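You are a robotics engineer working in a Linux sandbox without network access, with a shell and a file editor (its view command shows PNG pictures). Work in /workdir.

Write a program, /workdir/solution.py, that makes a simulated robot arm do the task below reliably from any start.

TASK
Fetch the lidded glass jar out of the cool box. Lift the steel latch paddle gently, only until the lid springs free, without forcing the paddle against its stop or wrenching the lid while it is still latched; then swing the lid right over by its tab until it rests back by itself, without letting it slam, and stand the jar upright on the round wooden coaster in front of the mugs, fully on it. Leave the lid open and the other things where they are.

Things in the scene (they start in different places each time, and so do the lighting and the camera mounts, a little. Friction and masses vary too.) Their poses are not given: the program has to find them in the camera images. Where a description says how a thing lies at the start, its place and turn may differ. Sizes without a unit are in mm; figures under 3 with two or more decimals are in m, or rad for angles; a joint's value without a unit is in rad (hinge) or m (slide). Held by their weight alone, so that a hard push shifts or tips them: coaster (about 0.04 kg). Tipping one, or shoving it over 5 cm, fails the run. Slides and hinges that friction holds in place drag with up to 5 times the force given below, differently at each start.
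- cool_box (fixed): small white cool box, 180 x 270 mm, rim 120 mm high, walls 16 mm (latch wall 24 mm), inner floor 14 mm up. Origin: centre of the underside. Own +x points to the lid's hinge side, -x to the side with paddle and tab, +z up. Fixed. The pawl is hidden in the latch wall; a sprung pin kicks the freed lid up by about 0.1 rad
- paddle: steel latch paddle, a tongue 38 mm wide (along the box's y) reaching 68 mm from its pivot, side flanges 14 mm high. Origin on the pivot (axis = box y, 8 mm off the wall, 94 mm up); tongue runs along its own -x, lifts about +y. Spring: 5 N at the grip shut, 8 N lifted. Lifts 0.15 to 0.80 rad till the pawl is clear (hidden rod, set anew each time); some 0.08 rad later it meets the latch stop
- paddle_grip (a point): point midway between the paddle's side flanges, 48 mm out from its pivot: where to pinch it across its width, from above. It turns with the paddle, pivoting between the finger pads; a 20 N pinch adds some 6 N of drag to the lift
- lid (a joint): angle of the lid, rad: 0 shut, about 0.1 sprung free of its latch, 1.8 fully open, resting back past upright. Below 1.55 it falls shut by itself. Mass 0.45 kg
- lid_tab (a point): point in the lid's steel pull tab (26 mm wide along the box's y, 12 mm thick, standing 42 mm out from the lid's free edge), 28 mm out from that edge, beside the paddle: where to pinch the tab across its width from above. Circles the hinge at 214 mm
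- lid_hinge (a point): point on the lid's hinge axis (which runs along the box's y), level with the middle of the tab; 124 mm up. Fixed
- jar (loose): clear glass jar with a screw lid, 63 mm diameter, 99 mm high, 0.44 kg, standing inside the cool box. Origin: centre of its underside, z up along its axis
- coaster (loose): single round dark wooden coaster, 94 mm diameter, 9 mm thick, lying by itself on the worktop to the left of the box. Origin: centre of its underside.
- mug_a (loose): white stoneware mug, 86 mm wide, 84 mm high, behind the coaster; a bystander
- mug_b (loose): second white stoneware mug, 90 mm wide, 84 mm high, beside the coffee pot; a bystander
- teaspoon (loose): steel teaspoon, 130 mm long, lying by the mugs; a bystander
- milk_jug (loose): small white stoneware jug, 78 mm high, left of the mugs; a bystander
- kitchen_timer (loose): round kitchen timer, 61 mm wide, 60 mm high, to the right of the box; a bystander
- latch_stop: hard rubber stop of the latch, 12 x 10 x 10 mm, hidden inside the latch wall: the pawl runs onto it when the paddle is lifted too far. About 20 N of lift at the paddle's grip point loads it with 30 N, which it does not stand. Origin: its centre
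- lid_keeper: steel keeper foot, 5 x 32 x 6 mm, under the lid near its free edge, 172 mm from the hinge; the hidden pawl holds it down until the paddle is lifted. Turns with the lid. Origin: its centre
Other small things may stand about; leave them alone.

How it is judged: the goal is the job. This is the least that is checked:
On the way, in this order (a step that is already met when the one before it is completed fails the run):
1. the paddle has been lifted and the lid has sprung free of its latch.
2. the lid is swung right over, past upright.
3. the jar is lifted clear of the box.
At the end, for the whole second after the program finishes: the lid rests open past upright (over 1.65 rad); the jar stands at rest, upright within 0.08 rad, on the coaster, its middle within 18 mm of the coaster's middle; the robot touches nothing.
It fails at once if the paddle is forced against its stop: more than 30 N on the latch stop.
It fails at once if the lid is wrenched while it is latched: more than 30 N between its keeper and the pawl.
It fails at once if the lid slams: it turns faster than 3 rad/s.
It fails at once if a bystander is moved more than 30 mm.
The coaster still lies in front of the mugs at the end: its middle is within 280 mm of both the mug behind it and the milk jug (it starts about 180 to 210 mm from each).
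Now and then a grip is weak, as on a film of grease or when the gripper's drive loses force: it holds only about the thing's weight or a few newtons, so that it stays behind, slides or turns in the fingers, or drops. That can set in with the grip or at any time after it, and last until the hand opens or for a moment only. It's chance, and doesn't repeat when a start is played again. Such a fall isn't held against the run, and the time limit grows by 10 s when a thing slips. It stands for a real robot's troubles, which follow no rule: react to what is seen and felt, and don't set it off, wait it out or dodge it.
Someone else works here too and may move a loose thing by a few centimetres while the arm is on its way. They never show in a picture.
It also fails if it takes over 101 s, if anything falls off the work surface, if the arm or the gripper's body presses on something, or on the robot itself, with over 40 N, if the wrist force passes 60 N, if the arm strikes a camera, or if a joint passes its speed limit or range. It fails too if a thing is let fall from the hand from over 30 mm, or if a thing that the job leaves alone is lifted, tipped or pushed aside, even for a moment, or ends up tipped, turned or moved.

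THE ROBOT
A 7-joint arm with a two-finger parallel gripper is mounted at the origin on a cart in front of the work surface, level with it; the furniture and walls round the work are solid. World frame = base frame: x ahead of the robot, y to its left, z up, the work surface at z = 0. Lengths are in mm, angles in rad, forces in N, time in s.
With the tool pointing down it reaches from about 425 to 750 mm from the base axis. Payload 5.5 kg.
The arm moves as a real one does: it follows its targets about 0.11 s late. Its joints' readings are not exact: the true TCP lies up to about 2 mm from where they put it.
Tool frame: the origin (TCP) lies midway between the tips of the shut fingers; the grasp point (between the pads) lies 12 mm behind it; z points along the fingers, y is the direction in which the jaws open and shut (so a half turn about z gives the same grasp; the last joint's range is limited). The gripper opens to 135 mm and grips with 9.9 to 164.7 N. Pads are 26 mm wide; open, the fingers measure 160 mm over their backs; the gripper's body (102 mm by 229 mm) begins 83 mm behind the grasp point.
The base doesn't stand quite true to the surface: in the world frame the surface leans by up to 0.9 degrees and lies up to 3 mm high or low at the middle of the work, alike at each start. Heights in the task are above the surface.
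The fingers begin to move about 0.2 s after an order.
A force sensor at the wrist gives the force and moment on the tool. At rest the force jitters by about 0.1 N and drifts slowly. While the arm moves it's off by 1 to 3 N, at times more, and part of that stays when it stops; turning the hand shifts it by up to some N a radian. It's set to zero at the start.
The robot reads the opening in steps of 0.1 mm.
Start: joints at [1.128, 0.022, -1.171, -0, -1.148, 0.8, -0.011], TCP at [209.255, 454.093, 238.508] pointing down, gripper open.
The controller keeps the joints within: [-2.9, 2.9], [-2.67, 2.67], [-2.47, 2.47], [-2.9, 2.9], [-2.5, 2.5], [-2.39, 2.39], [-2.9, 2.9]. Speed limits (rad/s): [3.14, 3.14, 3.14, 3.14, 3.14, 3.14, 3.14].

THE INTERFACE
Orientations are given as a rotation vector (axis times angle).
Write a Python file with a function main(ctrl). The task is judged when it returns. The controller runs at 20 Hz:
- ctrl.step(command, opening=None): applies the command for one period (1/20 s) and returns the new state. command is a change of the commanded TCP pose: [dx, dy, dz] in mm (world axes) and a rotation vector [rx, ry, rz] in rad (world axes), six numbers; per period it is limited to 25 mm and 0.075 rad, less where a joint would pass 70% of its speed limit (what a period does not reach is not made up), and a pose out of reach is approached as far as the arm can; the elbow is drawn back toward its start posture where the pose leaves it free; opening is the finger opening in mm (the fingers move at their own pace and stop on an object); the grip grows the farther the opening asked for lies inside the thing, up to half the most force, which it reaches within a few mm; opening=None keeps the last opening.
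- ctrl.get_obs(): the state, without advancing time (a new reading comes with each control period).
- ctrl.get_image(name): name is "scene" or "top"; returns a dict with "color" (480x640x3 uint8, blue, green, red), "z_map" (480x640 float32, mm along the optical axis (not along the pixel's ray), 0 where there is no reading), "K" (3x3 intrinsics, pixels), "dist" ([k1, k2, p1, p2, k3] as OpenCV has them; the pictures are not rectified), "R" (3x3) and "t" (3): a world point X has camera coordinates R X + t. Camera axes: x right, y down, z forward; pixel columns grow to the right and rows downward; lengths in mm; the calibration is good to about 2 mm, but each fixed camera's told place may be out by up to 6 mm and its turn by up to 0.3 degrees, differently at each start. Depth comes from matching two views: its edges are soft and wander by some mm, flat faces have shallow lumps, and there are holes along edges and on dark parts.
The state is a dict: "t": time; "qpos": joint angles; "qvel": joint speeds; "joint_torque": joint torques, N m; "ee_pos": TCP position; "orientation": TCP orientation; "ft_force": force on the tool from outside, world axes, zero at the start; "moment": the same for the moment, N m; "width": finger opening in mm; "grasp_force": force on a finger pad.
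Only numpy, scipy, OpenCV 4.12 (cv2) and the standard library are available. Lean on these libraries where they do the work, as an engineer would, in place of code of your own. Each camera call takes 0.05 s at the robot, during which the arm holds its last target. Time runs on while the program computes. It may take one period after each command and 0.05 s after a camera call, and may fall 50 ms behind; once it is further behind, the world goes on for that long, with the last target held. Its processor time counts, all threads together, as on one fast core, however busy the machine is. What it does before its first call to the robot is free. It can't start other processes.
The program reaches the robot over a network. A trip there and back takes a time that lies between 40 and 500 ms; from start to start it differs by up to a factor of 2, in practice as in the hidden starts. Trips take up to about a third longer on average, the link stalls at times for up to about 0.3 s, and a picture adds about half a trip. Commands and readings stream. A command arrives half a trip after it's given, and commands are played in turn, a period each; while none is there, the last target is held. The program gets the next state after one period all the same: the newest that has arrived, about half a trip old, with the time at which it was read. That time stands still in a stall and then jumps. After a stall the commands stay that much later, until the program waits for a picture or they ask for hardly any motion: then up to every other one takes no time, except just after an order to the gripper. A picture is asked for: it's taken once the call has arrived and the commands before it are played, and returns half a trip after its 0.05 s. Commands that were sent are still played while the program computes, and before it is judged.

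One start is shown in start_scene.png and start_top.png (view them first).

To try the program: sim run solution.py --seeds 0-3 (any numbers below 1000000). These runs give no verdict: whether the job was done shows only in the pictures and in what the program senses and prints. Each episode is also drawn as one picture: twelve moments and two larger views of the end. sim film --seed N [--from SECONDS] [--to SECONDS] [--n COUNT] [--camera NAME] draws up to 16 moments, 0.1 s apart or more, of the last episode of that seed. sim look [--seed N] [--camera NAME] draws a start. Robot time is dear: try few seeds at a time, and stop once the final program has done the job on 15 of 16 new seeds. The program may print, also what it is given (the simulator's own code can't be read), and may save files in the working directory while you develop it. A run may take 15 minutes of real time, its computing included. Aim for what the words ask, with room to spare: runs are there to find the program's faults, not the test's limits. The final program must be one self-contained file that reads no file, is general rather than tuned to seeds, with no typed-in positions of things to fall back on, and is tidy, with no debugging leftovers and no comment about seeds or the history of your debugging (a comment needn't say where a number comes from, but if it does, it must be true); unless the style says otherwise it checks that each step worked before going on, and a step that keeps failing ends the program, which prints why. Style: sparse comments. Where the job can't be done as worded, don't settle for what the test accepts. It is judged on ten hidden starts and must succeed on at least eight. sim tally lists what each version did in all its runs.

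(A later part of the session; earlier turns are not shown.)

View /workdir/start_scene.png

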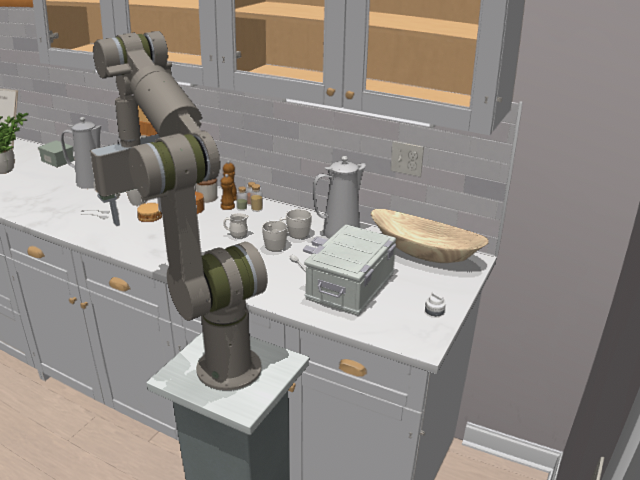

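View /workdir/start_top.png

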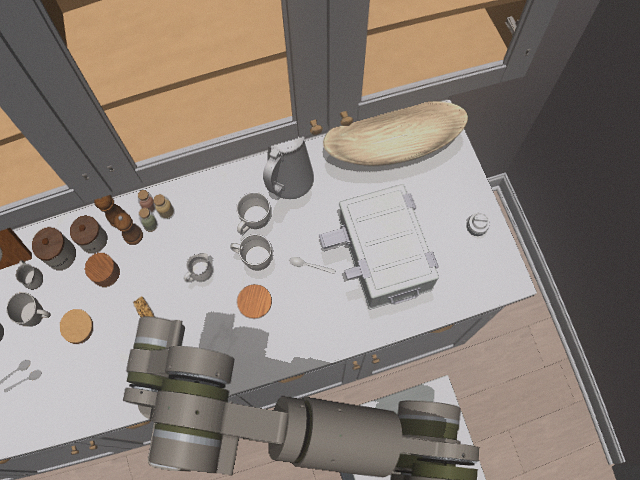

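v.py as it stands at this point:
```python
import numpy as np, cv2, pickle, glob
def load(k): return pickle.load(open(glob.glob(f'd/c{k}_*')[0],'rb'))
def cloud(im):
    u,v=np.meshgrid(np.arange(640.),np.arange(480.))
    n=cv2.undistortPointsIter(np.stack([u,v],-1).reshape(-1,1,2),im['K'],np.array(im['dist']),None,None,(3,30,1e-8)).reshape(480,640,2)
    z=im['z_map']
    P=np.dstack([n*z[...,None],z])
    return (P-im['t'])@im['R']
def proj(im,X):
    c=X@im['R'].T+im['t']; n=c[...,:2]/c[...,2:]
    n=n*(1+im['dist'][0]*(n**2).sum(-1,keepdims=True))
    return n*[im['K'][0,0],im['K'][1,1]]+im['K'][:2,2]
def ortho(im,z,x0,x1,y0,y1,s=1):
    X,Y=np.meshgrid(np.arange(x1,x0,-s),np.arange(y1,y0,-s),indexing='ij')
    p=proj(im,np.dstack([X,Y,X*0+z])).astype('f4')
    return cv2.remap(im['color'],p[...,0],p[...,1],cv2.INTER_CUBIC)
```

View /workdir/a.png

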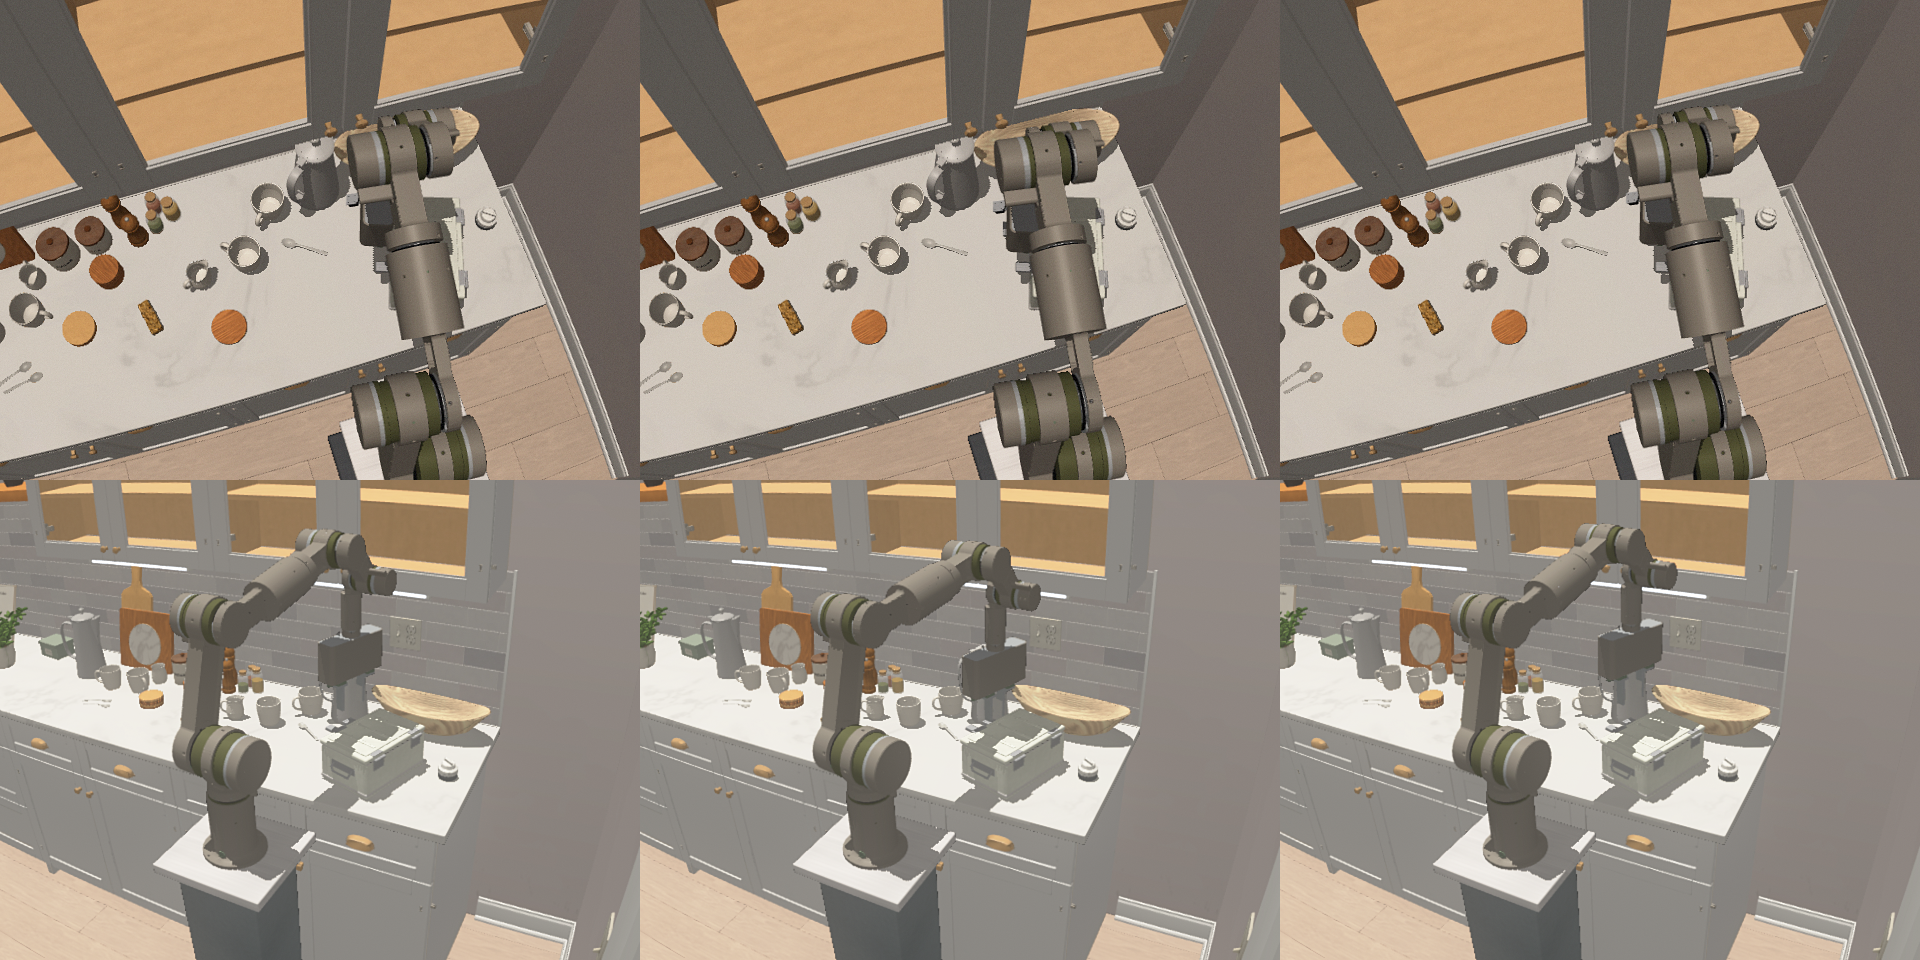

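```bash
cd /workdir; python3 -c "
from v import *
np.set_printoptions(precision=2,suppress=True,linewidth=200)
L,IM=pickle.load(open('d/e1.pk','rb'))
C=np.array([l[2] for l in L]);A=np.array([l[3] for l in L])
for i in range(0,len(L)-40,20):
    if np.linalg.norm(C[i+20]-C[i])>15:
        e=[np.abs(C[i:i+20]-A[i+k:i+k+20]).mean() for k in range(18)];print(L[i][1],np.argmin(e),end=' | ')
print()
def hm(im):
    P=cloud(im)[im['z_map']>0];P=P[P[:,2]<430];H=np.zeros((240,440));i=((950-P[:,0])/3).astype(int);j=((800-P[:,1])/3).astype(int)
    m=(i>=0)&(i<240)&(j>=0)&(j<440);np.maximum.at(H,(i[m],j[m]),P[m,2]+15);H=cv2.dilate(H,np.ones((2,2)))
    o=cv2.resize(cv2.applyColorMap(np.clip(H*.8,0,255).astype('u1'),cv2.COLORMAP_TURBO),None,fx=2,fy=2)
    for x in range(300,950,100): cv2.line(o,(0,int((950-x)/1.5)),(880,int((950-x)/1.5)),(255,255,255) if x==500 else (99,99,99))
    for y in range(-500,800,100): cv2.line(o,(int((800-y)/1.5),0),(int((800-y)/1.5),480),(255,255,255) if y==0 else (99,99,99))
    return o
o=[hm(load(k)['top'][0]) for k in range(4)]
cv2.imwrite('a.png',np.vstack([np.hstack(o[:2]),np.hstack(o[2:])]))
S=np.full((900,1000,3),255,'u1')
for n,c in (('top1',(255,0,0)),('scene1',(0,0,255))):
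    im=IM[n];P=cloud(im)[im['z_map']>0];P=P[(P[:,1]>-220)&(P[:,1]<60)]
    for p in P: cv2.circle(S,(int(p[0]+100),int(880-p[2])),1,c,-1)
for x in range(0,1000,100): cv2.line(S,(x,0),(x,900),(150,150,150));cv2.line(S,(0,880-x),(1000,880-x),(150,150,150))
g=cv2.resize(IM['scene3']['color'][30:300,280:430],(500,900),interpolation=cv2.INTER_CUBIC)
cv2.imwrite('b.png',np.hstack([S,g]))
"
```

View /workdir/a.png

View /workdir/b.png

```text
0.4333 4 | 1.4417 4 | 2.4417 4 | 3.4417 4 | 4.4333 4 | 9.4417 5 | 10.4333 6 | 15.4333 5 | 16.4 5 | 17.4333 5 | 42.3917 5 | 43.3833 7 |
```

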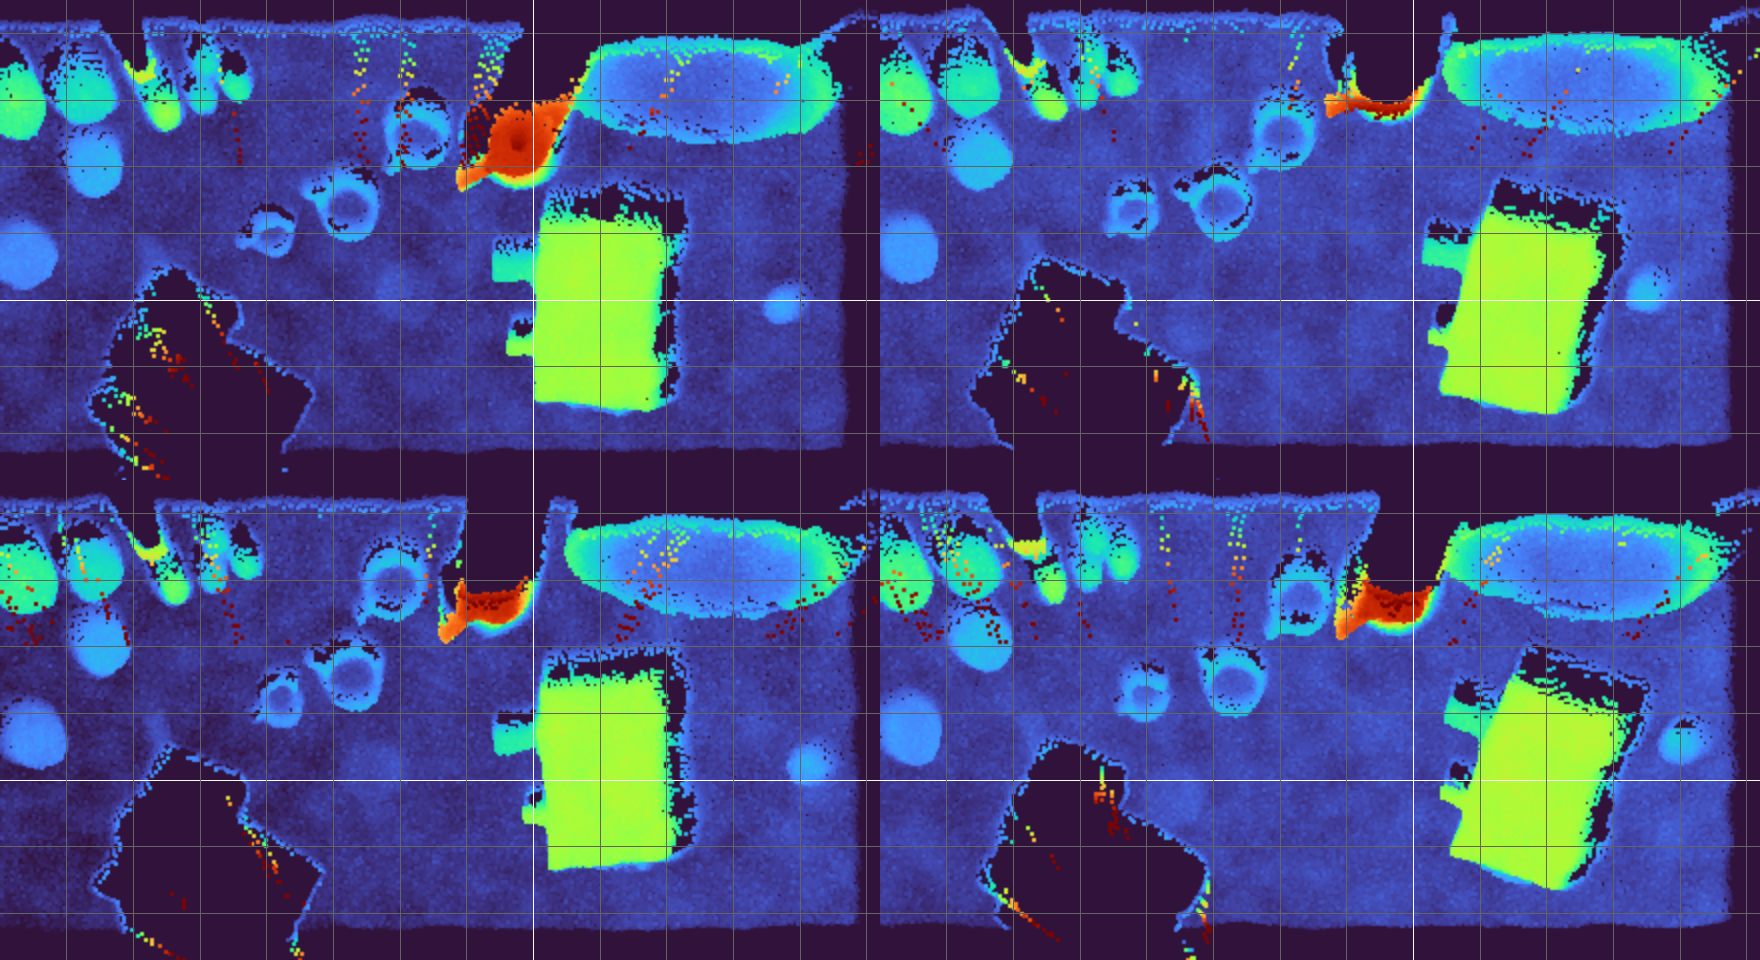

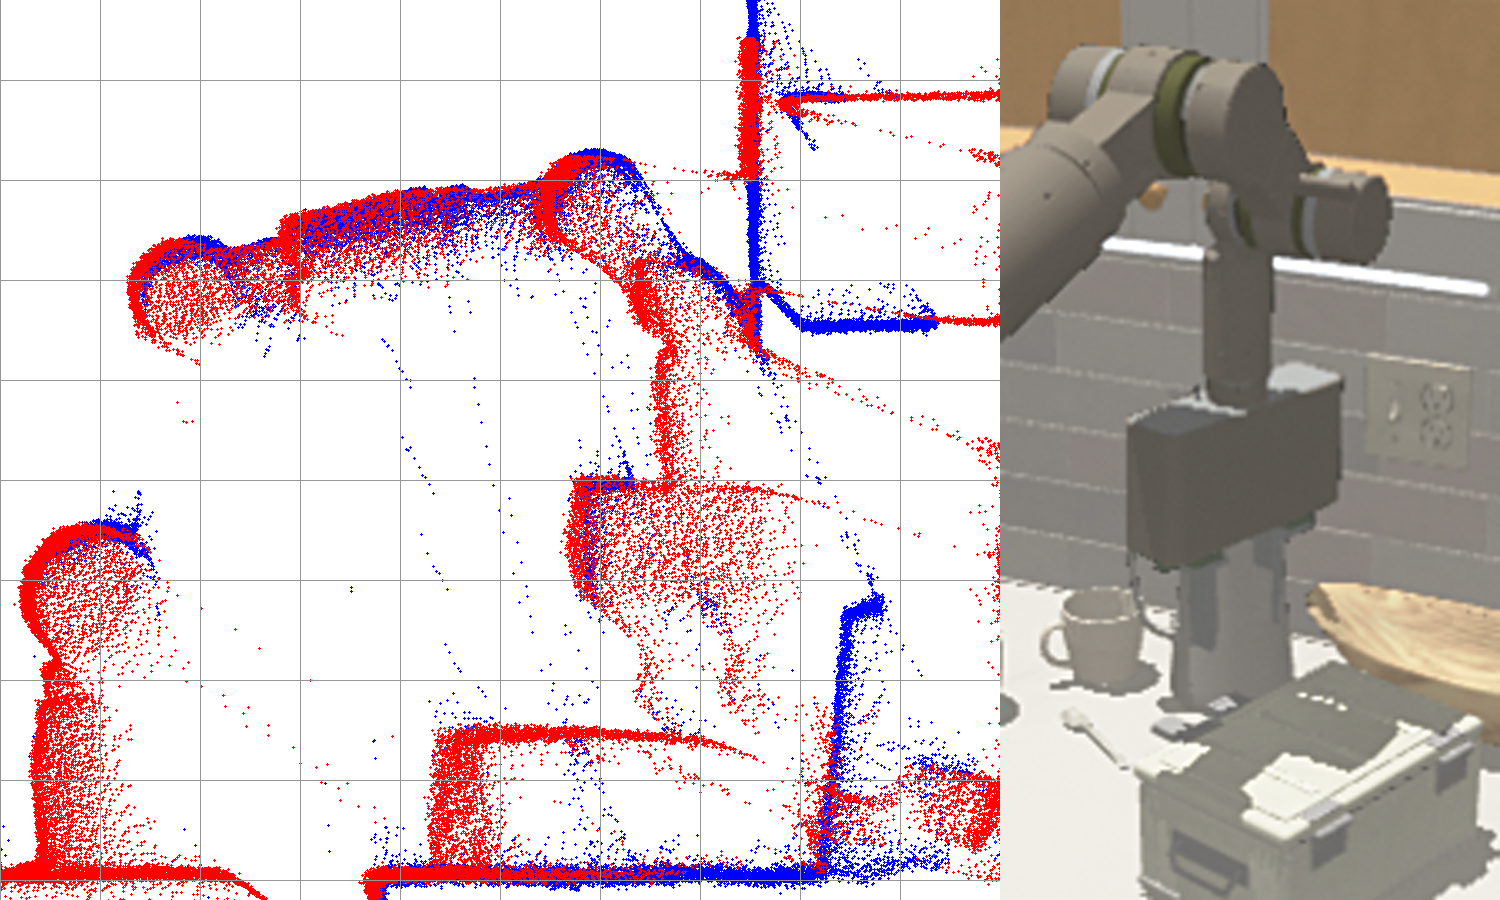

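```bash
cd /workdir; cat > solution.py <<'E'
"""Unlatch the cool box, swing its lid open and stand the jar on the coaster."""
import cv2
import numpy as np
from scipy import ndimage
from scipy.spatial.transform import Rotation

DT = 0.05
X, Y, Z = np.eye(3)
PAD_HALF = 13.0
PAD_BACK = 12.0

# Dimensions in the box's own frame, mm.
BOX_HALF_X, BOX_HALF_Y, RIM, FLOOR, LID_TOP = 90.0, 135.0, 120.0, 14.0, 140.0
PIVOT_X, PIVOT_Z, PADDLE_ARM, PADDLE_WIDTH = -98.0, 94.0, 48.0, 38.0
HINGE_X, HINGE_Z, TAB_ARM, TAB_WIDTH = 96.0, 124.0, 214.0, 26.0
LID_FREE, LID_OPEN = 0.045, 1.8
JAR_RADIUS, JAR_HEIGHT = 31.5, 99.0
COASTER_RADIUS, COASTER_HEIGHT = 47.0, 9.0


class Failure(Exception):
    pass


def vec(*v):
    return np.array(v, float)


def norm(v):
    return float(np.linalg.norm(v))


def disc(diameter):
    return cv2.getStructuringElement(cv2.MORPH_ELLIPSE, (diameter, diameter))


class Frame:
    def __init__(self, origin, axes):
        self.origin, self.axes = origin, axes

    def world(self, p):
        return p @ self.axes.T + self.origin

    def local(self, p):
        return (p - self.origin) @ self.axes

    def moved(self, shift=(0, 0, 0), yaw=0.0):
        return Frame(self.world(vec(*shift)), self.axes @ Rotation.from_rotvec(yaw * Z).as_matrix())


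WORLD = Frame(np.zeros(3), np.eye(3))


class Shot:
    """A picture, or the mean of several, from one camera."""
    rays = {}

    def __init__(self, ctrl, name, count=1):
        images = [ctrl.get_image(name) for _ in range(count)]
        self.K, self.dist, self.R, self.t = (np.array(images[0][k], float) for k in ("K", "dist", "R", "t"))
        self.color = sum(i["color"].astype(np.float32) for i in images) / count
        hits = sum((i["z_map"] > 0).astype(np.float32) for i in images)
        self.depth = sum(i["z_map"] for i in images) / np.where(hits > 0, hits, np.float32("nan"))
        if name not in self.rays:
            pixels = np.mgrid[:640, :480].T.astype(np.float32).reshape(-1, 1, 2)
            flat = cv2.undistortPoints(pixels, self.K, self.dist).reshape(480, 640, 2)
            self.rays[name] = np.dstack([flat, np.ones((480, 640), np.float32)])
        self.ray = self.rays[name]

    def points(self, frame, mask=Ellipsis):
        turn = (self.R @ frame.axes).astype(np.float32)
        eye = frame.local(-self.t @ self.R).astype(np.float32)
        return (self.ray[mask] * self.depth[mask][..., None]) @ turn + eye

    def plan(self, frame, xs, ys, z, layer=None):
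        """The picture resampled on a level plane; rows follow xs, columns ys."""
        gx, gy = np.meshgrid(xs, ys, indexing="ij")
        cam = frame.world(np.dstack([gx, gy, np.full(gx.shape, z)])) @ self.R.T + self.t
        flat = cam[..., :2] / cam[..., 2:]
        r2 = (flat ** 2).sum(-1, keepdims=True)
        flat = flat * (1 + r2 * (self.dist[0] + r2 * (self.dist[1] + r2 * self.dist[4])))
        pixels = (flat * np.diag(self.K)[:2] + self.K[:2, 2]).astype(np.float32)
        return cv2.remap(self.color if layer is None else layer, pixels, None, cv2.INTER_LINEAR)


def in_reach(p):
    return (p[..., 0] > 250) & (np.hypot(p[..., 0], p[..., 1]) < 850)


def find_worktop(shot):
    p = shot.points(WORLD)[::3, ::3]
    p = p[in_reach(p) & (p[..., 0] > 300) & (abs(p[..., 2]) < 25)].astype(float)
    rows, keep = np.c_[p[:, :2], np.ones(len(p))], np.ones(len(p), bool)
    for _ in range(5):
        plane = np.linalg.lstsq(rows[keep], p[keep, 2], rcond=None)[0]
        keep = abs(rows @ plane - p[:, 2]) < 6
    return Frame(plane[2] * Z, Rotation.from_rotvec([plane[1], -plane[0], 0]).as_matrix())


def edge_yaw(shot, frame):
    """The small turn of the frame that lines it up best with the lid's edges and ribs."""
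    xs, ys = np.arange(-110.0, 110), np.arange(-150.0, 150)
    grey = cv2.GaussianBlur(np.log(shot.plan(frame, xs, ys, LID_TOP).mean(-1) + 20), (0, 0), 1.0)
    gx, gy = (np.clip(g, -0.02, 0.02).ravel() for g in np.gradient(grey))
    px, py = (g.ravel() for g in np.meshgrid(xs, ys, indexing="ij"))

    def sharpness(a):
        total = 0.0
        for across, g in ((px + a * py, gx), (py - a * px, gy)):
            profile = np.bincount(((across + 200) * 4).astype(int), g)
            total += (ndimage.gaussian_filter1d(profile, 4) ** 2).sum()
        return total

    turns = np.linspace(-0.06, 0.06, 41)
    return turns[np.argmax([sharpness(a) for a in turns])]


def find_box(shot):
    """The box's frame as this camera sees it, and the y of the paddle and of the tab in it."""
    worktop = find_worktop(shot)
    p = shot.points(worktop)
    high = (in_reach(p) & (abs(p[..., 2] - LID_TOP) < 16)).astype(np.uint8)
    high = cv2.morphologyEx(cv2.morphologyEx(high, cv2.MORPH_CLOSE, disc(3)), cv2.MORPH_OPEN, disc(19))
    labels, count = ndimage.label(high)
    if not count:
        raise Failure("no cool box in view")
    lid = p[(labels == 1 + np.argmax(np.bincount(labels.ravel())[1:])) & np.isfinite(shot.depth)]
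    centre, size, turn = cv2.minAreaRect(np.ascontiguousarray(lid[:, :2]))
    if abs(min(size) - 2 * BOX_HALF_X) > 35 or abs(max(size) - 2 * BOX_HALF_Y) > 35:
        raise Failure("no lid of the cool box's size in view")
    frame = worktop.moved((*centre, 0), np.radians(turn + 90 * (size[0] > size[1])))
    frame = frame.moved(yaw=edge_yaw(shot, frame))

    def jutting(f, near, far, height):
        q = shot.points(f)
        return q[(q[..., 0] < -near) & (q[..., 0] > -far) & (abs(q[..., 1]) < 120) & (abs(q[..., 2] - height) < 13)]

    frame = max((frame, frame.moved(yaw=np.pi)), key=lambda f: len(jutting(f, 115, 160, PIVOT_Z)))
    paddle, tab = jutting(frame, 135, 160, PIVOT_Z), jutting(frame, 105, 130, HINGE_Z + 6)
    if len(paddle) < 20 or len(tab) < 12:
        raise Failure("the paddle or the tab is not in view")
    return frame, float(np.median(paddle[:, 1])), float(np.median(tab[:, 1]))


class LidGauge:
    """Small lid angles from the scene camera, against its picture of the shut lid."""

    def __init__(self, ctrl, frame):
        self.ctrl, self.frame = ctrl, frame
        p = Shot(ctrl, "scene", 2).points(frame)
        self.mask = (abs(p[..., 0] + 30) < 40) & (abs(p[..., 1] + 5) < 70) & (abs(p[..., 2] - LID_TOP) < 22)
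        self.shut = p[self.mask][:, 2]
        if len(self.shut) < 100:
            raise Failure("the scene camera does not see the lid")

    def read(self, count=1):
        """The angle, or None if the lid is not lying on the box."""
        p = Shot(self.ctrl, "scene", count).points(self.frame, self.mask)
        angles = (p[:, 2] - self.shut) / np.maximum(HINGE_X - p[:, 0], 30)
        angles = angles[(angles > -0.08) & (angles < 0.35)]
        return float(np.median(angles)) if len(angles) > 0.6 * len(p) else None


class Arm:
    """Motion and sensing in a chosen frame."""

    def __init__(self, ctrl):
        self.ctrl, self.frame = ctrl, WORLD
        self.obs = ctrl.get_obs()
        self.target = np.array(self.obs["ee_pos"], float)
        self.turn = Rotation.from_rotvec(self.obs["orientation"])

    goal = property(lambda self: self.frame.local(self.target))
    pos = property(lambda self: self.frame.local(self.obs["ee_pos"]))
    force = property(lambda self: self.obs["ft_force"] @ self.frame.axes)
    width = property(lambda self: self.obs["width"])
    grip = property(lambda self: self.obs["grasp_force"])
    time = property(lambda self: self.obs["t"])

    def pointing_down(self, yaw=0.0):
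        """The hand square to the frame, its jaws along y turned by yaw."""
        options = [Rotation.from_matrix(self.frame.moved(yaw=yaw + a).axes * [1, -1, -1]) for a in (0, np.pi)]
        return min(options, key=lambda r: (r * self.turn.inv()).magnitude())

    def step(self, pos=None, turn=None, opening=None):
        target = self.target if pos is None else self.frame.world(pos)
        turn = self.turn if turn is None else turn
        self.obs = self.ctrl.step(np.r_[target - self.target, (turn * self.turn.inv()).as_rotvec()], opening)
        self.target, self.turn = target, turn

    def wait(self, seconds, opening=None):
        end = self.time + seconds
        while self.time < end - 0.01:
            self.step(opening=opening)

    def rest_force(self):
        readings = []
        for _ in range(3):
            self.step()
            readings.append(self.force)
        return np.mean(readings, 0)

    def settle(self):
        end = self.time + 1.5
        while self.time < end:
            self.step()
            if norm(self.pos - self.goal) < 2 and abs(self.obs["qvel"]).max() < 0.02:
                return True
        return False

    def move(self, *points, turn=None, speed=300.0, opening=None, check=None):
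        """Go smoothly through the points; False if check() says to stop on the way."""
        route = np.array([self.goal, *points])
        start = self.turn
        swing = np.zeros(3) if turn is None else (turn * start.inv()).as_rotvec()
        legs = np.maximum(np.linalg.norm(np.diff(route, axis=0), axis=1), 1e-6)
        times = np.r_[0, np.cumsum(np.maximum(1.5 * legs / speed, np.sqrt(legs / 150)))]
        times *= max(1, 1.5 * norm(swing) / max(times[-1], 1e-6))
        count = int(times[-1] / DT) + 1
        for i in range(1, count + 1):
            shares = np.clip((times[-1] * i / count - times[:-1]) / np.diff(times), 0, 1)
            shares = shares ** 2 * (3 - 2 * shares)
            self.step(route[0] + shares @ np.diff(route, axis=0),
                      Rotation.from_rotvec(swing * (shares @ legs) / legs.sum()) * start, opening)
            if check and not check():
                return False
        if not self.settle() and norm(self.pos - self.goal) > 5:
            raise Failure(f"the arm did not get to {np.round(self.target)}")
        return True

    def open(self, opening):
        end = self.time + 2.5
        while abs(self.width - opening) > 2:
            self.step(opening=opening)
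            if self.time > end:
                raise Failure("the fingers do not move")

    def probe(self, direction, reach, speed=7.0, limit=3.5, lead=2.2):
        """Creep until touching; the place of contact, or None. The capped lead bounds the force."""
        rest = self.rest_force()
        start, origin, done = self.goal, self.pos, 0.0
        end = self.time + 3 * reach / speed + 2
        while self.time < end and (gone := (self.pos - origin) @ direction) < reach:
            if (rest - self.force) @ direction > limit:
                contact = self.pos
                self.step(start + direction * gone)
                return contact
            done = max(done, min(done + speed * DT, gone + lead))
            self.step(start + direction * done)
        return None

    def pinch(self, size, force):
        """Close softly on a fixed part, centring on it along y. False if it is not there."""
        rest, opening = self.rest_force(), self.width
        while abs(push := (self.force - rest)[1]) < 2.5 and self.grip < 1.5:
            if self.width < size - 4:
                return False
            opening = max(opening - 0.6, self.width - 4.5)
            self.step(opening=opening)
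        gap = max(self.width - size, 0)
        self.move(self.goal + Y * np.sign(push) * gap / 2, opening=self.width + 0.5)
        opening = size - 0.3
        for _ in range(6):
            end = self.time + 0.45
            while self.time < end or self.width > size + 1.5 and self.time < end + 1:
                self.step(self.goal + Y * np.clip(0.008 * (self.force - rest)[1], -0.2, 0.2), opening=opening)
            if abs(self.grip - force) < 0.3 * force:
                break
            opening = max(opening - np.clip((force - self.grip) / 45, -0.6, 0.6), size - 1.5)
        return self.grip > 2


class Job:
    def __init__(self, ctrl):
        self.ctrl, self.arm = ctrl, Arm(ctrl)
        self.first = Shot(ctrl, "top", 2)
        self.seen, self.paddle_y, self.tab_y = find_box(self.first)
        self.gauge = LidGauge(ctrl, self.seen)
        self.arm.frame = self.seen
        self.sprung_at = 0.0

    def calibrate(self):
        """Touch the lid's top and free edge to remove the camera's offset."""
        arm, y = self.arm, (self.paddle_y + self.tab_y) / 2 - 3
        above = vec(-65, y, LID_TOP + 13)
        arm.move(vec(*above[:2], max(arm.goal[2], 220)), above, turn=arm.pointing_down(), speed=450, opening=0)
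        top = arm.probe(-Z, 30)
        if top is None:
            raise Failure("did not feel the lid's top")
        arm.frame = arm.frame.moved(Z * (top[2] - LID_TOP))
        x = -BOX_HALF_X - PAD_HALF - 17
        arm.move(arm.goal + 7 * Z, vec(x, y, LID_TOP + 7), vec(x, y, HINGE_Z))
        edge = arm.probe(X, 38)
        if edge is None:
            raise Failure("did not feel the lid's edge")
        arm.frame = arm.frame.moved(X * (edge[0] + PAD_HALF + BOX_HALF_X + 1))
        arm.move(vec(PIVOT_X - PADDLE_ARM - 5, y, HINGE_Z))
        print("cal", self.seen.local(arm.frame.origin), arm.time)

    def unlatch(self, margin):
        arm = self.arm

        def grip_point(angle):
            return vec(PIVOT_X - PADDLE_ARM * np.cos(angle), self.paddle_y,
                       PIVOT_Z + PADDLE_ARM * np.sin(angle) - PAD_BACK - 2)

        clear = vec(PIVOT_X - PADDLE_ARM - 5, self.paddle_y, PIVOT_Z + 22)
        arm.move(clear)
        arm.open(PADDLE_WIDTH + 2 * margin)
        arm.move(grip_point(0), speed=100)
        rest = arm.rest_force()
        held = arm.pinch(PADDLE_WIDTH, 20)
        if held:
            arm.frame = arm.frame.moved(Y * (arm.goal[1] - self.paddle_y))
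        print("pinch", self.seen.local(arm.frame.origin), arm.grip, arm.force - rest, arm.time)
        angle, free = 0.0, False
        while held and not free and angle < 1.0:
            for _ in range(3):
                angle += 0.015
                arm.step(grip_point(angle))
            arm.step()
            lid = self.gauge.read()
            arm.step()
            load = (rest - arm.force) @ vec(np.sin(angle), 0, np.cos(angle))
            print("  %.3f lid %.3f load %.1f grip %.1f" % (angle, lid, load, arm.grip), np.round(arm.force - rest, 1), arm.time)
            free = lid is not None and lid > LID_FREE
            held = arm.grip > 1 and load < 22
        if arm.grip > 1:
            for a in np.linspace(angle, 0.06, int(angle / 0.04) + 2):
                arm.step(grip_point(min(a, angle)))
            arm.settle()
        arm.open(PADDLE_WIDTH + 16)
        arm.move(vec(clear[0], self.paddle_y, max(clear[2], arm.goal[2])))

    def swing(self, angle):
        arm = self.arm

        def tab_point(a):
            return vec(HINGE_X - TAB_ARM * np.cos(a), self.tab_y, HINGE_Z + TAB_ARM * np.sin(a) - PAD_BACK)

        above = tab_point(angle) + 32 * Z
        outside = PIVOT_X - PADDLE_ARM - 5
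        arm.move(vec(outside, (self.paddle_y + self.tab_y) / 2 + 25, above[2]), above, opening=TAB_WIDTH + 18)
        arm.move(tab_point(angle), speed=100)
        rest = arm.rest_force()
        held = arm.pinch(TAB_WIDTH, 28)
        print("tab", arm.goal[1] - self.tab_y, arm.grip, arm.force - rest, arm.time)
        if held:
            self.tab_y = arm.goal[1]
        rate, slack, side, empty = 0.0, 0.0, 0.0, 0
        while held and angle < LID_OPEN + 0.06:
            push = arm.force - rest
            now = np.arctan2(arm.pos[2] + PAD_BACK - HINGE_Z, HINGE_X - arm.pos[0])
            outward, along = vec(-np.cos(now), 0, np.sin(now)), vec(np.sin(now), 0, np.cos(now))
            if -push @ along > (6 if now > 1.7 else 15):
                break
            rate = min(rate + 0.03, 0.5, max(0.03, 1.5 * (LID_OPEN - 0.02 - angle)))
            angle += rate * DT
            slack += np.clip(0.008 * push @ outward, -0.25, 0.25)
            side += np.clip(0.008 * push[1], -0.25, 0.25)
            arm.step(tab_point(angle) + slack * vec(-np.cos(angle), 0, np.sin(angle)) + side * Y)
            empty = empty + 1 if arm.grip < 1 else 0
            held = empty < 4
        print("swing", angle, slack, side, held, arm.time)
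        arm.open(TAB_WIDTH + 24)
        arm.move(arm.goal + 45 * Z)

    def run(self):
        self.calibrate()
        self.unlatch(16)
        angle = self.gauge.read()
        print("lid", angle)
        if angle < LID_FREE:
            raise Failure("latched")
        self.swing(angle)
        arm = self.arm
        print(self.gauge.read())
        arm.move(vec(-20, -20, arm.goal[2]), vec(-20, -20, 160))
        Shot(self.ctrl, "scene", 2), Shot(self.ctrl, "top", 2)
        arm.move(vec(-300, -20, 200))
        Shot(self.ctrl, "scene", 2), Shot(self.ctrl, "top", 2)


def main(ctrl):
    try:
        Job(ctrl).run()
    except Failure as why:
        print("Stopped:", why)
E
cat > dev.py <<'E'
import pickle, time, numpy as np
ns={}
exec(compile(open('/workdir/solution.py').read(),'solution','exec'),ns)
class Rec:
    def __init__(s,c): s.c=c;s.L=[];s.I=[];s.t=0
    def step(s,cmd,opening=None):
        o=s.c.step(cmd,opening);s.L.append((cmd,opening,o));s.t=o['t'];return o
    def get_obs(s): return s.c.get_obs()
    def get_image(s,n):
        i=s.c.get_image(n);s.I.append((s.t,n,i));return i
def main(ctrl):
    r=Rec(ctrl)
    try: ns['main'](r)
    finally:
        f='d/r%d.pk'%(time.time_ns()//1000%10**9);print(f,r.t)
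        pickle.dump((r.L,r.I),open(f,'wb'))
E
python3 -c "
from solution import *
import v,time
class C:
    def __init__(s,D): s.D=D;s.k=0
    def get_image(s,n): s.k+=1;return s.D[n][s.k%3]
for k in range(4):
    c=C(v.load(k))
    for n in (1,2):
        t=time.time();f,p,tb=find_box(Shot(c,'top',n));print(f.origin.round(1),np.degrees(np.arctan2(f.axes[1,0],f.axes[0,0])).round(2),p,tb,time.time()-t)
    g=LidGauge(c,f);print(len(g.shut),g.read(),g.read(),g.read())
"; sim run dev.py --seeds 0-1
```

```text
[484.9 -94.5  -1.5] -93.25 54.896942138671875 -61.836456298828125 0.1067955493927002
[485.2 -96.   -2.2] -93.15 53.283721923828125 -62.331146240234375 0.07506704330444336
603 -0.015771636739373207 0.006945234257727861 -0.006879887543618679
[ 481.9 -154.2    4.7] -102.97 56.0081787109375 -63.2386474609375 0.07607793807983398
[ 480.5 -156.2    4.5] -103.0 58.118408203125 -62.66969299316406 0.07380890846252441
586 0.02516310289502144 -0.003913124091923237 0.00394582562148571
[ 512.1 -106.7   -0.6] -85.64 56.28041076660156 -57.424041748046875 0.07603931427001953
[ 515.8 -105.3   -1. ] -85.67 49.91465759277344 -60.89862060546875 0.07485580444335938
593 -0.01164664700627327 -0.014064079150557518 0.014479601755738258
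[ 494.5 -180.8    6.5] -108.68 59.211090087890625 -57.915496826171875 0.07997536659240723
[ 495.2 -180.1    5.5] -108.9 58.11456298828125 -58.10992431640625 0.07457900047302246
543 0.0007745561306364834 -0.0011433843756094575 0.0010134580079466105
seed 0: stopped at 55.22 s: the program stopped with an error, or used up its computing time (55.22 s)
  peaks (forces smoothed over 0.04 s; joint_speed as a share of its limit): {'wrist_N': 27.35, 'joint_speed': 0.37}
  printed:
    Traceback (most recent call last):
      File "/workdir/dev.py", line 16, in main
        pickle.dump((r.L,r.I),open(f,'wb'))
        ~~~~~~~~~~~^^^^^^^^^^^^^^^^^^^^^^^^
    OSError: [Errno 27] File too large
    cal [-3.61089783e-01 -3.09410917e-14 -4.49256025e+00] 12.475
    pinch [-0.36108978 -4.4172745  -4.49256025] 23.135257959365845 [ 5.89312804  1.76932319 -0.03169222] 20.0333
      0.045 lid -0.008 load -0.2 grip 23.1 [ 5.8  1.8 -0. ] 20.5
      0.090 lid 0.022 load 7.9 grip 23.4 [ 4.6  5.9 -8.4] 20.975
      0.135 lid 0.016 load 9.9 grip 23.6 [  3.8   7.8 -10.5] 21.4333
      0.180 lid 0.010 load 13.8 grip 23.3 [  1.9   5.3 -14.3] 21.9083
      0.225 lid -0.012 load 14.1 grip 23.3 [  0.7   5.6 -14.7] 22.375
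      0.270 lid 0.011 load 12.9 grip 23.3 [  4.5   5.8 -14.6] 22.875
      0.315 lid 0.001 load 11.9 grip 23.4 [  8.5   6.9 -15.3] 23.3417
      0.360 lid 0.014 load 12.7 grip 23.1 [  8.6   7.3 -16.8] 23.8083
      0.405 lid -0.009 load 10.6 grip 22.3 [  9.4   7.8 -15.6] 24.5083
      0.450 lid 0.001 load 11.5 grip 21.8 [  4.9   6.4 -15.2] 24.9917
      0.495 lid 0.007 load 12.5 grip 21.3 [  0.4   5.7 -14.4] 25.4667
      0.540 lid 0.000 load 13.0 grip 20.9 [ -4.3   4.1 -12.6] 25.9333
      0.585 lid -0.010 load 14.6 grip 20.3 [ -7.4   3.2 -12.6] 26.425
      0.630 lid 0.001 load 13.9 grip 19.9 [ -9.6   2.4 -10.3] 26.9
      0.675 lid 0.001 load 14.4 grip 19.5 [-12.6   1.6  -8.3] 27.5417
      0.720 lid 0.002 load 14.9 grip 19.1 [-15.    0.3  -6.7] 28.025
      0.765 lid 0.017 load 14.9 grip 18.8 [-16.9  -0.5  -4.4] 28.4167
      0.810 lid -0.009 load 15.4 grip 18.6 [-18.6  -1.   -2.8] 29.0833
      0.855 lid -0.005 load 16.0 grip 18.4 [-20.1  -1.9  -1.3] 29.575
      0.900 lid 0.022 load 16.6 grip 18.2 [-21.7  -2.6   0.7] 30.05
      0.945 lid 0.061 load 16.5 grip 18.1 [-22.4  -2.9   2.8] 30.6417
    lid 0.08565261960029602
    tab 1.649297779409629 25.50974875688553 [3.52272073 6.43720405 1.03030613] 40.475
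    swing 1.8149501479868495 -2.070693751036855 4.482729308758623 True 47.225
    None
    d/r686702546.pk 54.2917
seed 1: ran (47.63 s, 0.23 s of it while the program computed)
  peaks (forces smoothed over 0.04 s; joint_speed as a share of its limit): {'wrist_N': 23.65, 'joint_speed': 0.41}
  printed:
    cal [ 6.62259028e+00 -4.93805417e-15  2.76159765e+00] 11.8167
    pinch [6.62259028 4.02441739 2.76159765] 23.86690378189087 [ 1.35163015  2.1236312  -3.69942124] 18.5667
      0.045 lid -0.005 load 13.3 grip 23.7 [  0.5   3.7 -13.4] 19.0333
      0.090 lid -0.014 load 15.5 grip 23.2 [ -1.3   5.8 -15.5] 19.4583
      0.135 lid -0.003 load 14.9 grip 23.2 [ -0.4   5.5 -15. ] 19.8667
      0.180 lid 0.001 load 15.8 grip 23.3 [  1.8   6.4 -16.4] 20.3
      0.225 lid -0.010 load 15.7 grip 23.2 [ -3.4   6.1 -15.3] 20.7167
      0.270 lid -0.022 load 16.0 grip 23.0 [ -6.1   6.2 -14.9] 21.1417
      0.315 lid -0.023 load 15.4 grip 22.9 [ -9.2   5.6 -13.2] 21.5583
      0.360 lid -0.013 load 17.1 grip 22.6 [-12.5   5.5 -13.6] 21.975
      0.405 lid -0.007 load 16.9 grip 22.3 [-14.    4.8 -12.4] 22.4
      0.450 lid 0.009 load 16.4 grip 22.1 [-15.5   4.5 -10.7] 22.825
      0.495 lid 0.000 load 17.0 grip 21.8 [-17.5   4.   -9.9] 23.2417
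      0.540 lid 0.099 load 16.8 grip 21.6 [-19.1   3.2  -8.1] 23.6583
    lid 0.09287989139556885
    tab 2.6168778917221474 23.918139338493347 [-1.43680278  4.80898681  0.28105652] 32.6833
    swing 1.8033857749310778 -2.388387979228072 1.4576110533541196 True 39.025
    None
    d/r669118489.pk 45.4833
seed 0 drawn, picture: /workdir/pics/film_7_0.png
seed 1 drawn, picture: /workdir/pics/film_7_1.png
2 run
```

View /workdir/pics/film_7_0.png

```bash
cd /workdir; ls -la d; python3 -c "
from v import *
L,I=pickle.load(open('d/r669118489.pk','rb'))
rows=[]
for t,n,im in I[-8::2]:
    P=cloud(im);r=(slice(150,330),slice(290,470))
    c=cv2.resize(im['color'][r],(450,450),interpolation=cv2.INTER_CUBIC)
    h=cv2.applyColorMap(np.clip((P[...,2]+15)*1.5,0,255).astype('u1'),cv2.COLORMAP_TURBO); h[im['z_map']==0]=0
    rows.append(np.vstack([c,cv2.resize(h[r],(450,450),interpolation=0)]))
cv2.imwrite('a.png',np.hstack(rows))
"
```

View /workdir/a.png

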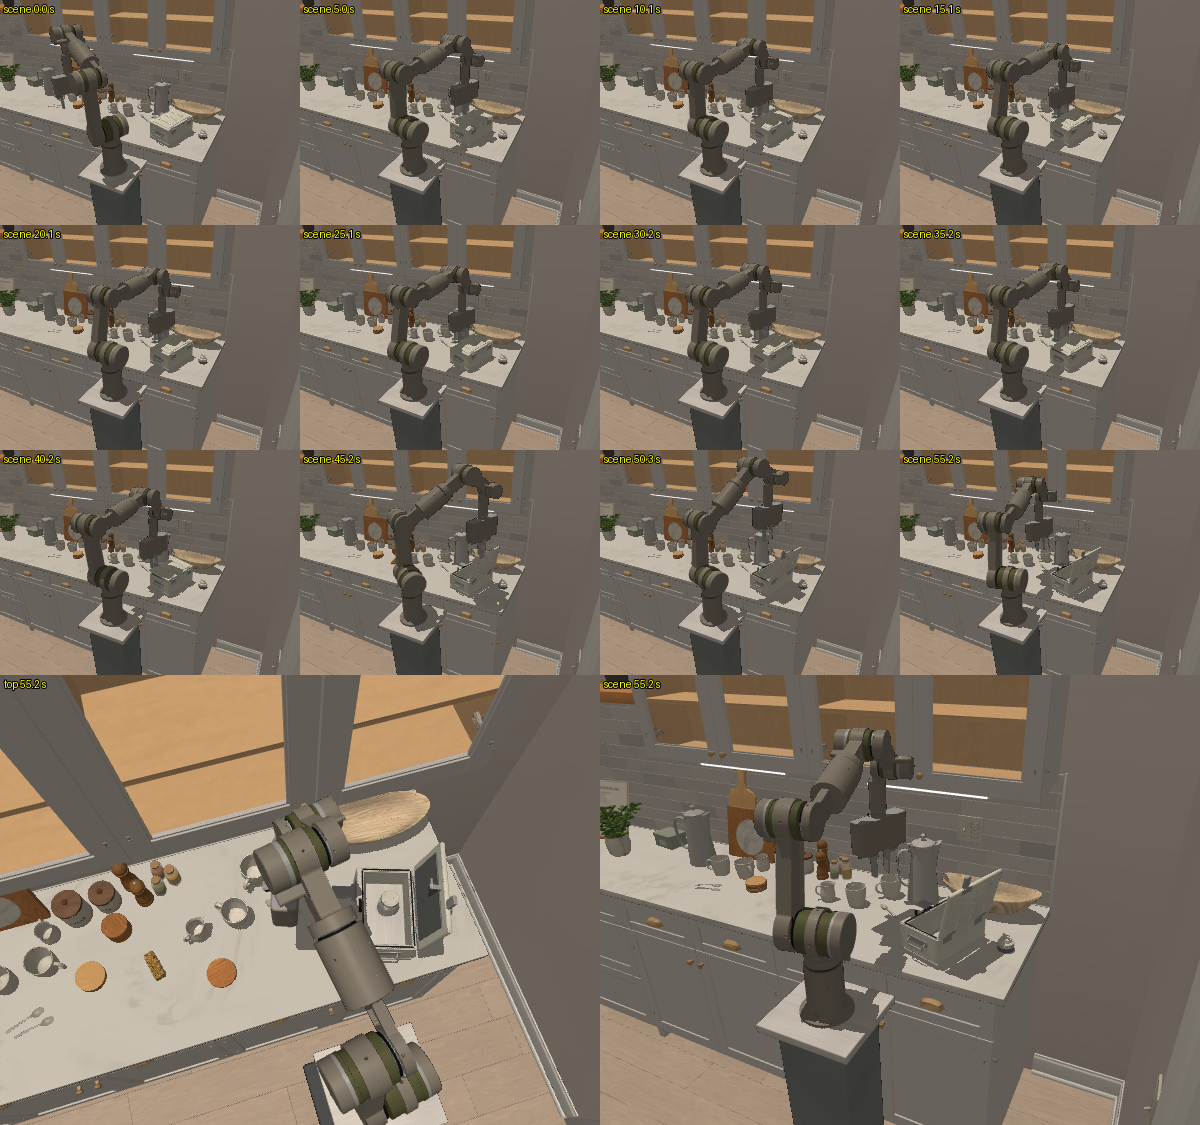

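```text
total 188168
drwxr-xr-x 2 agent agent     4096 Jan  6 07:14 .
drwxr-xr-x 4 agent agent     4096 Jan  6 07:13 ..
-rw-r--r-- 1 agent agent 12905896 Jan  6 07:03 c0_80394.pk
-rw-r--r-- 1 agent agent 12905896 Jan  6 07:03 c1_59694.pk
-rw-r--r-- 1 agent agent 12905896 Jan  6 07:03 c2_25794.pk
-rw-r--r-- 1 agent agent 12905896 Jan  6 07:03 c3_57349.pk
-rw-r--r-- 1 agent agent 17509374 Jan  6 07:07 e1.pk
-rw-r--r-- 1 agent agent 56429488 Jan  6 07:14 r669118489.pk
-rw-r--r-- 1 agent agent 67108864 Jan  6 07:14 r686702546.pk
```

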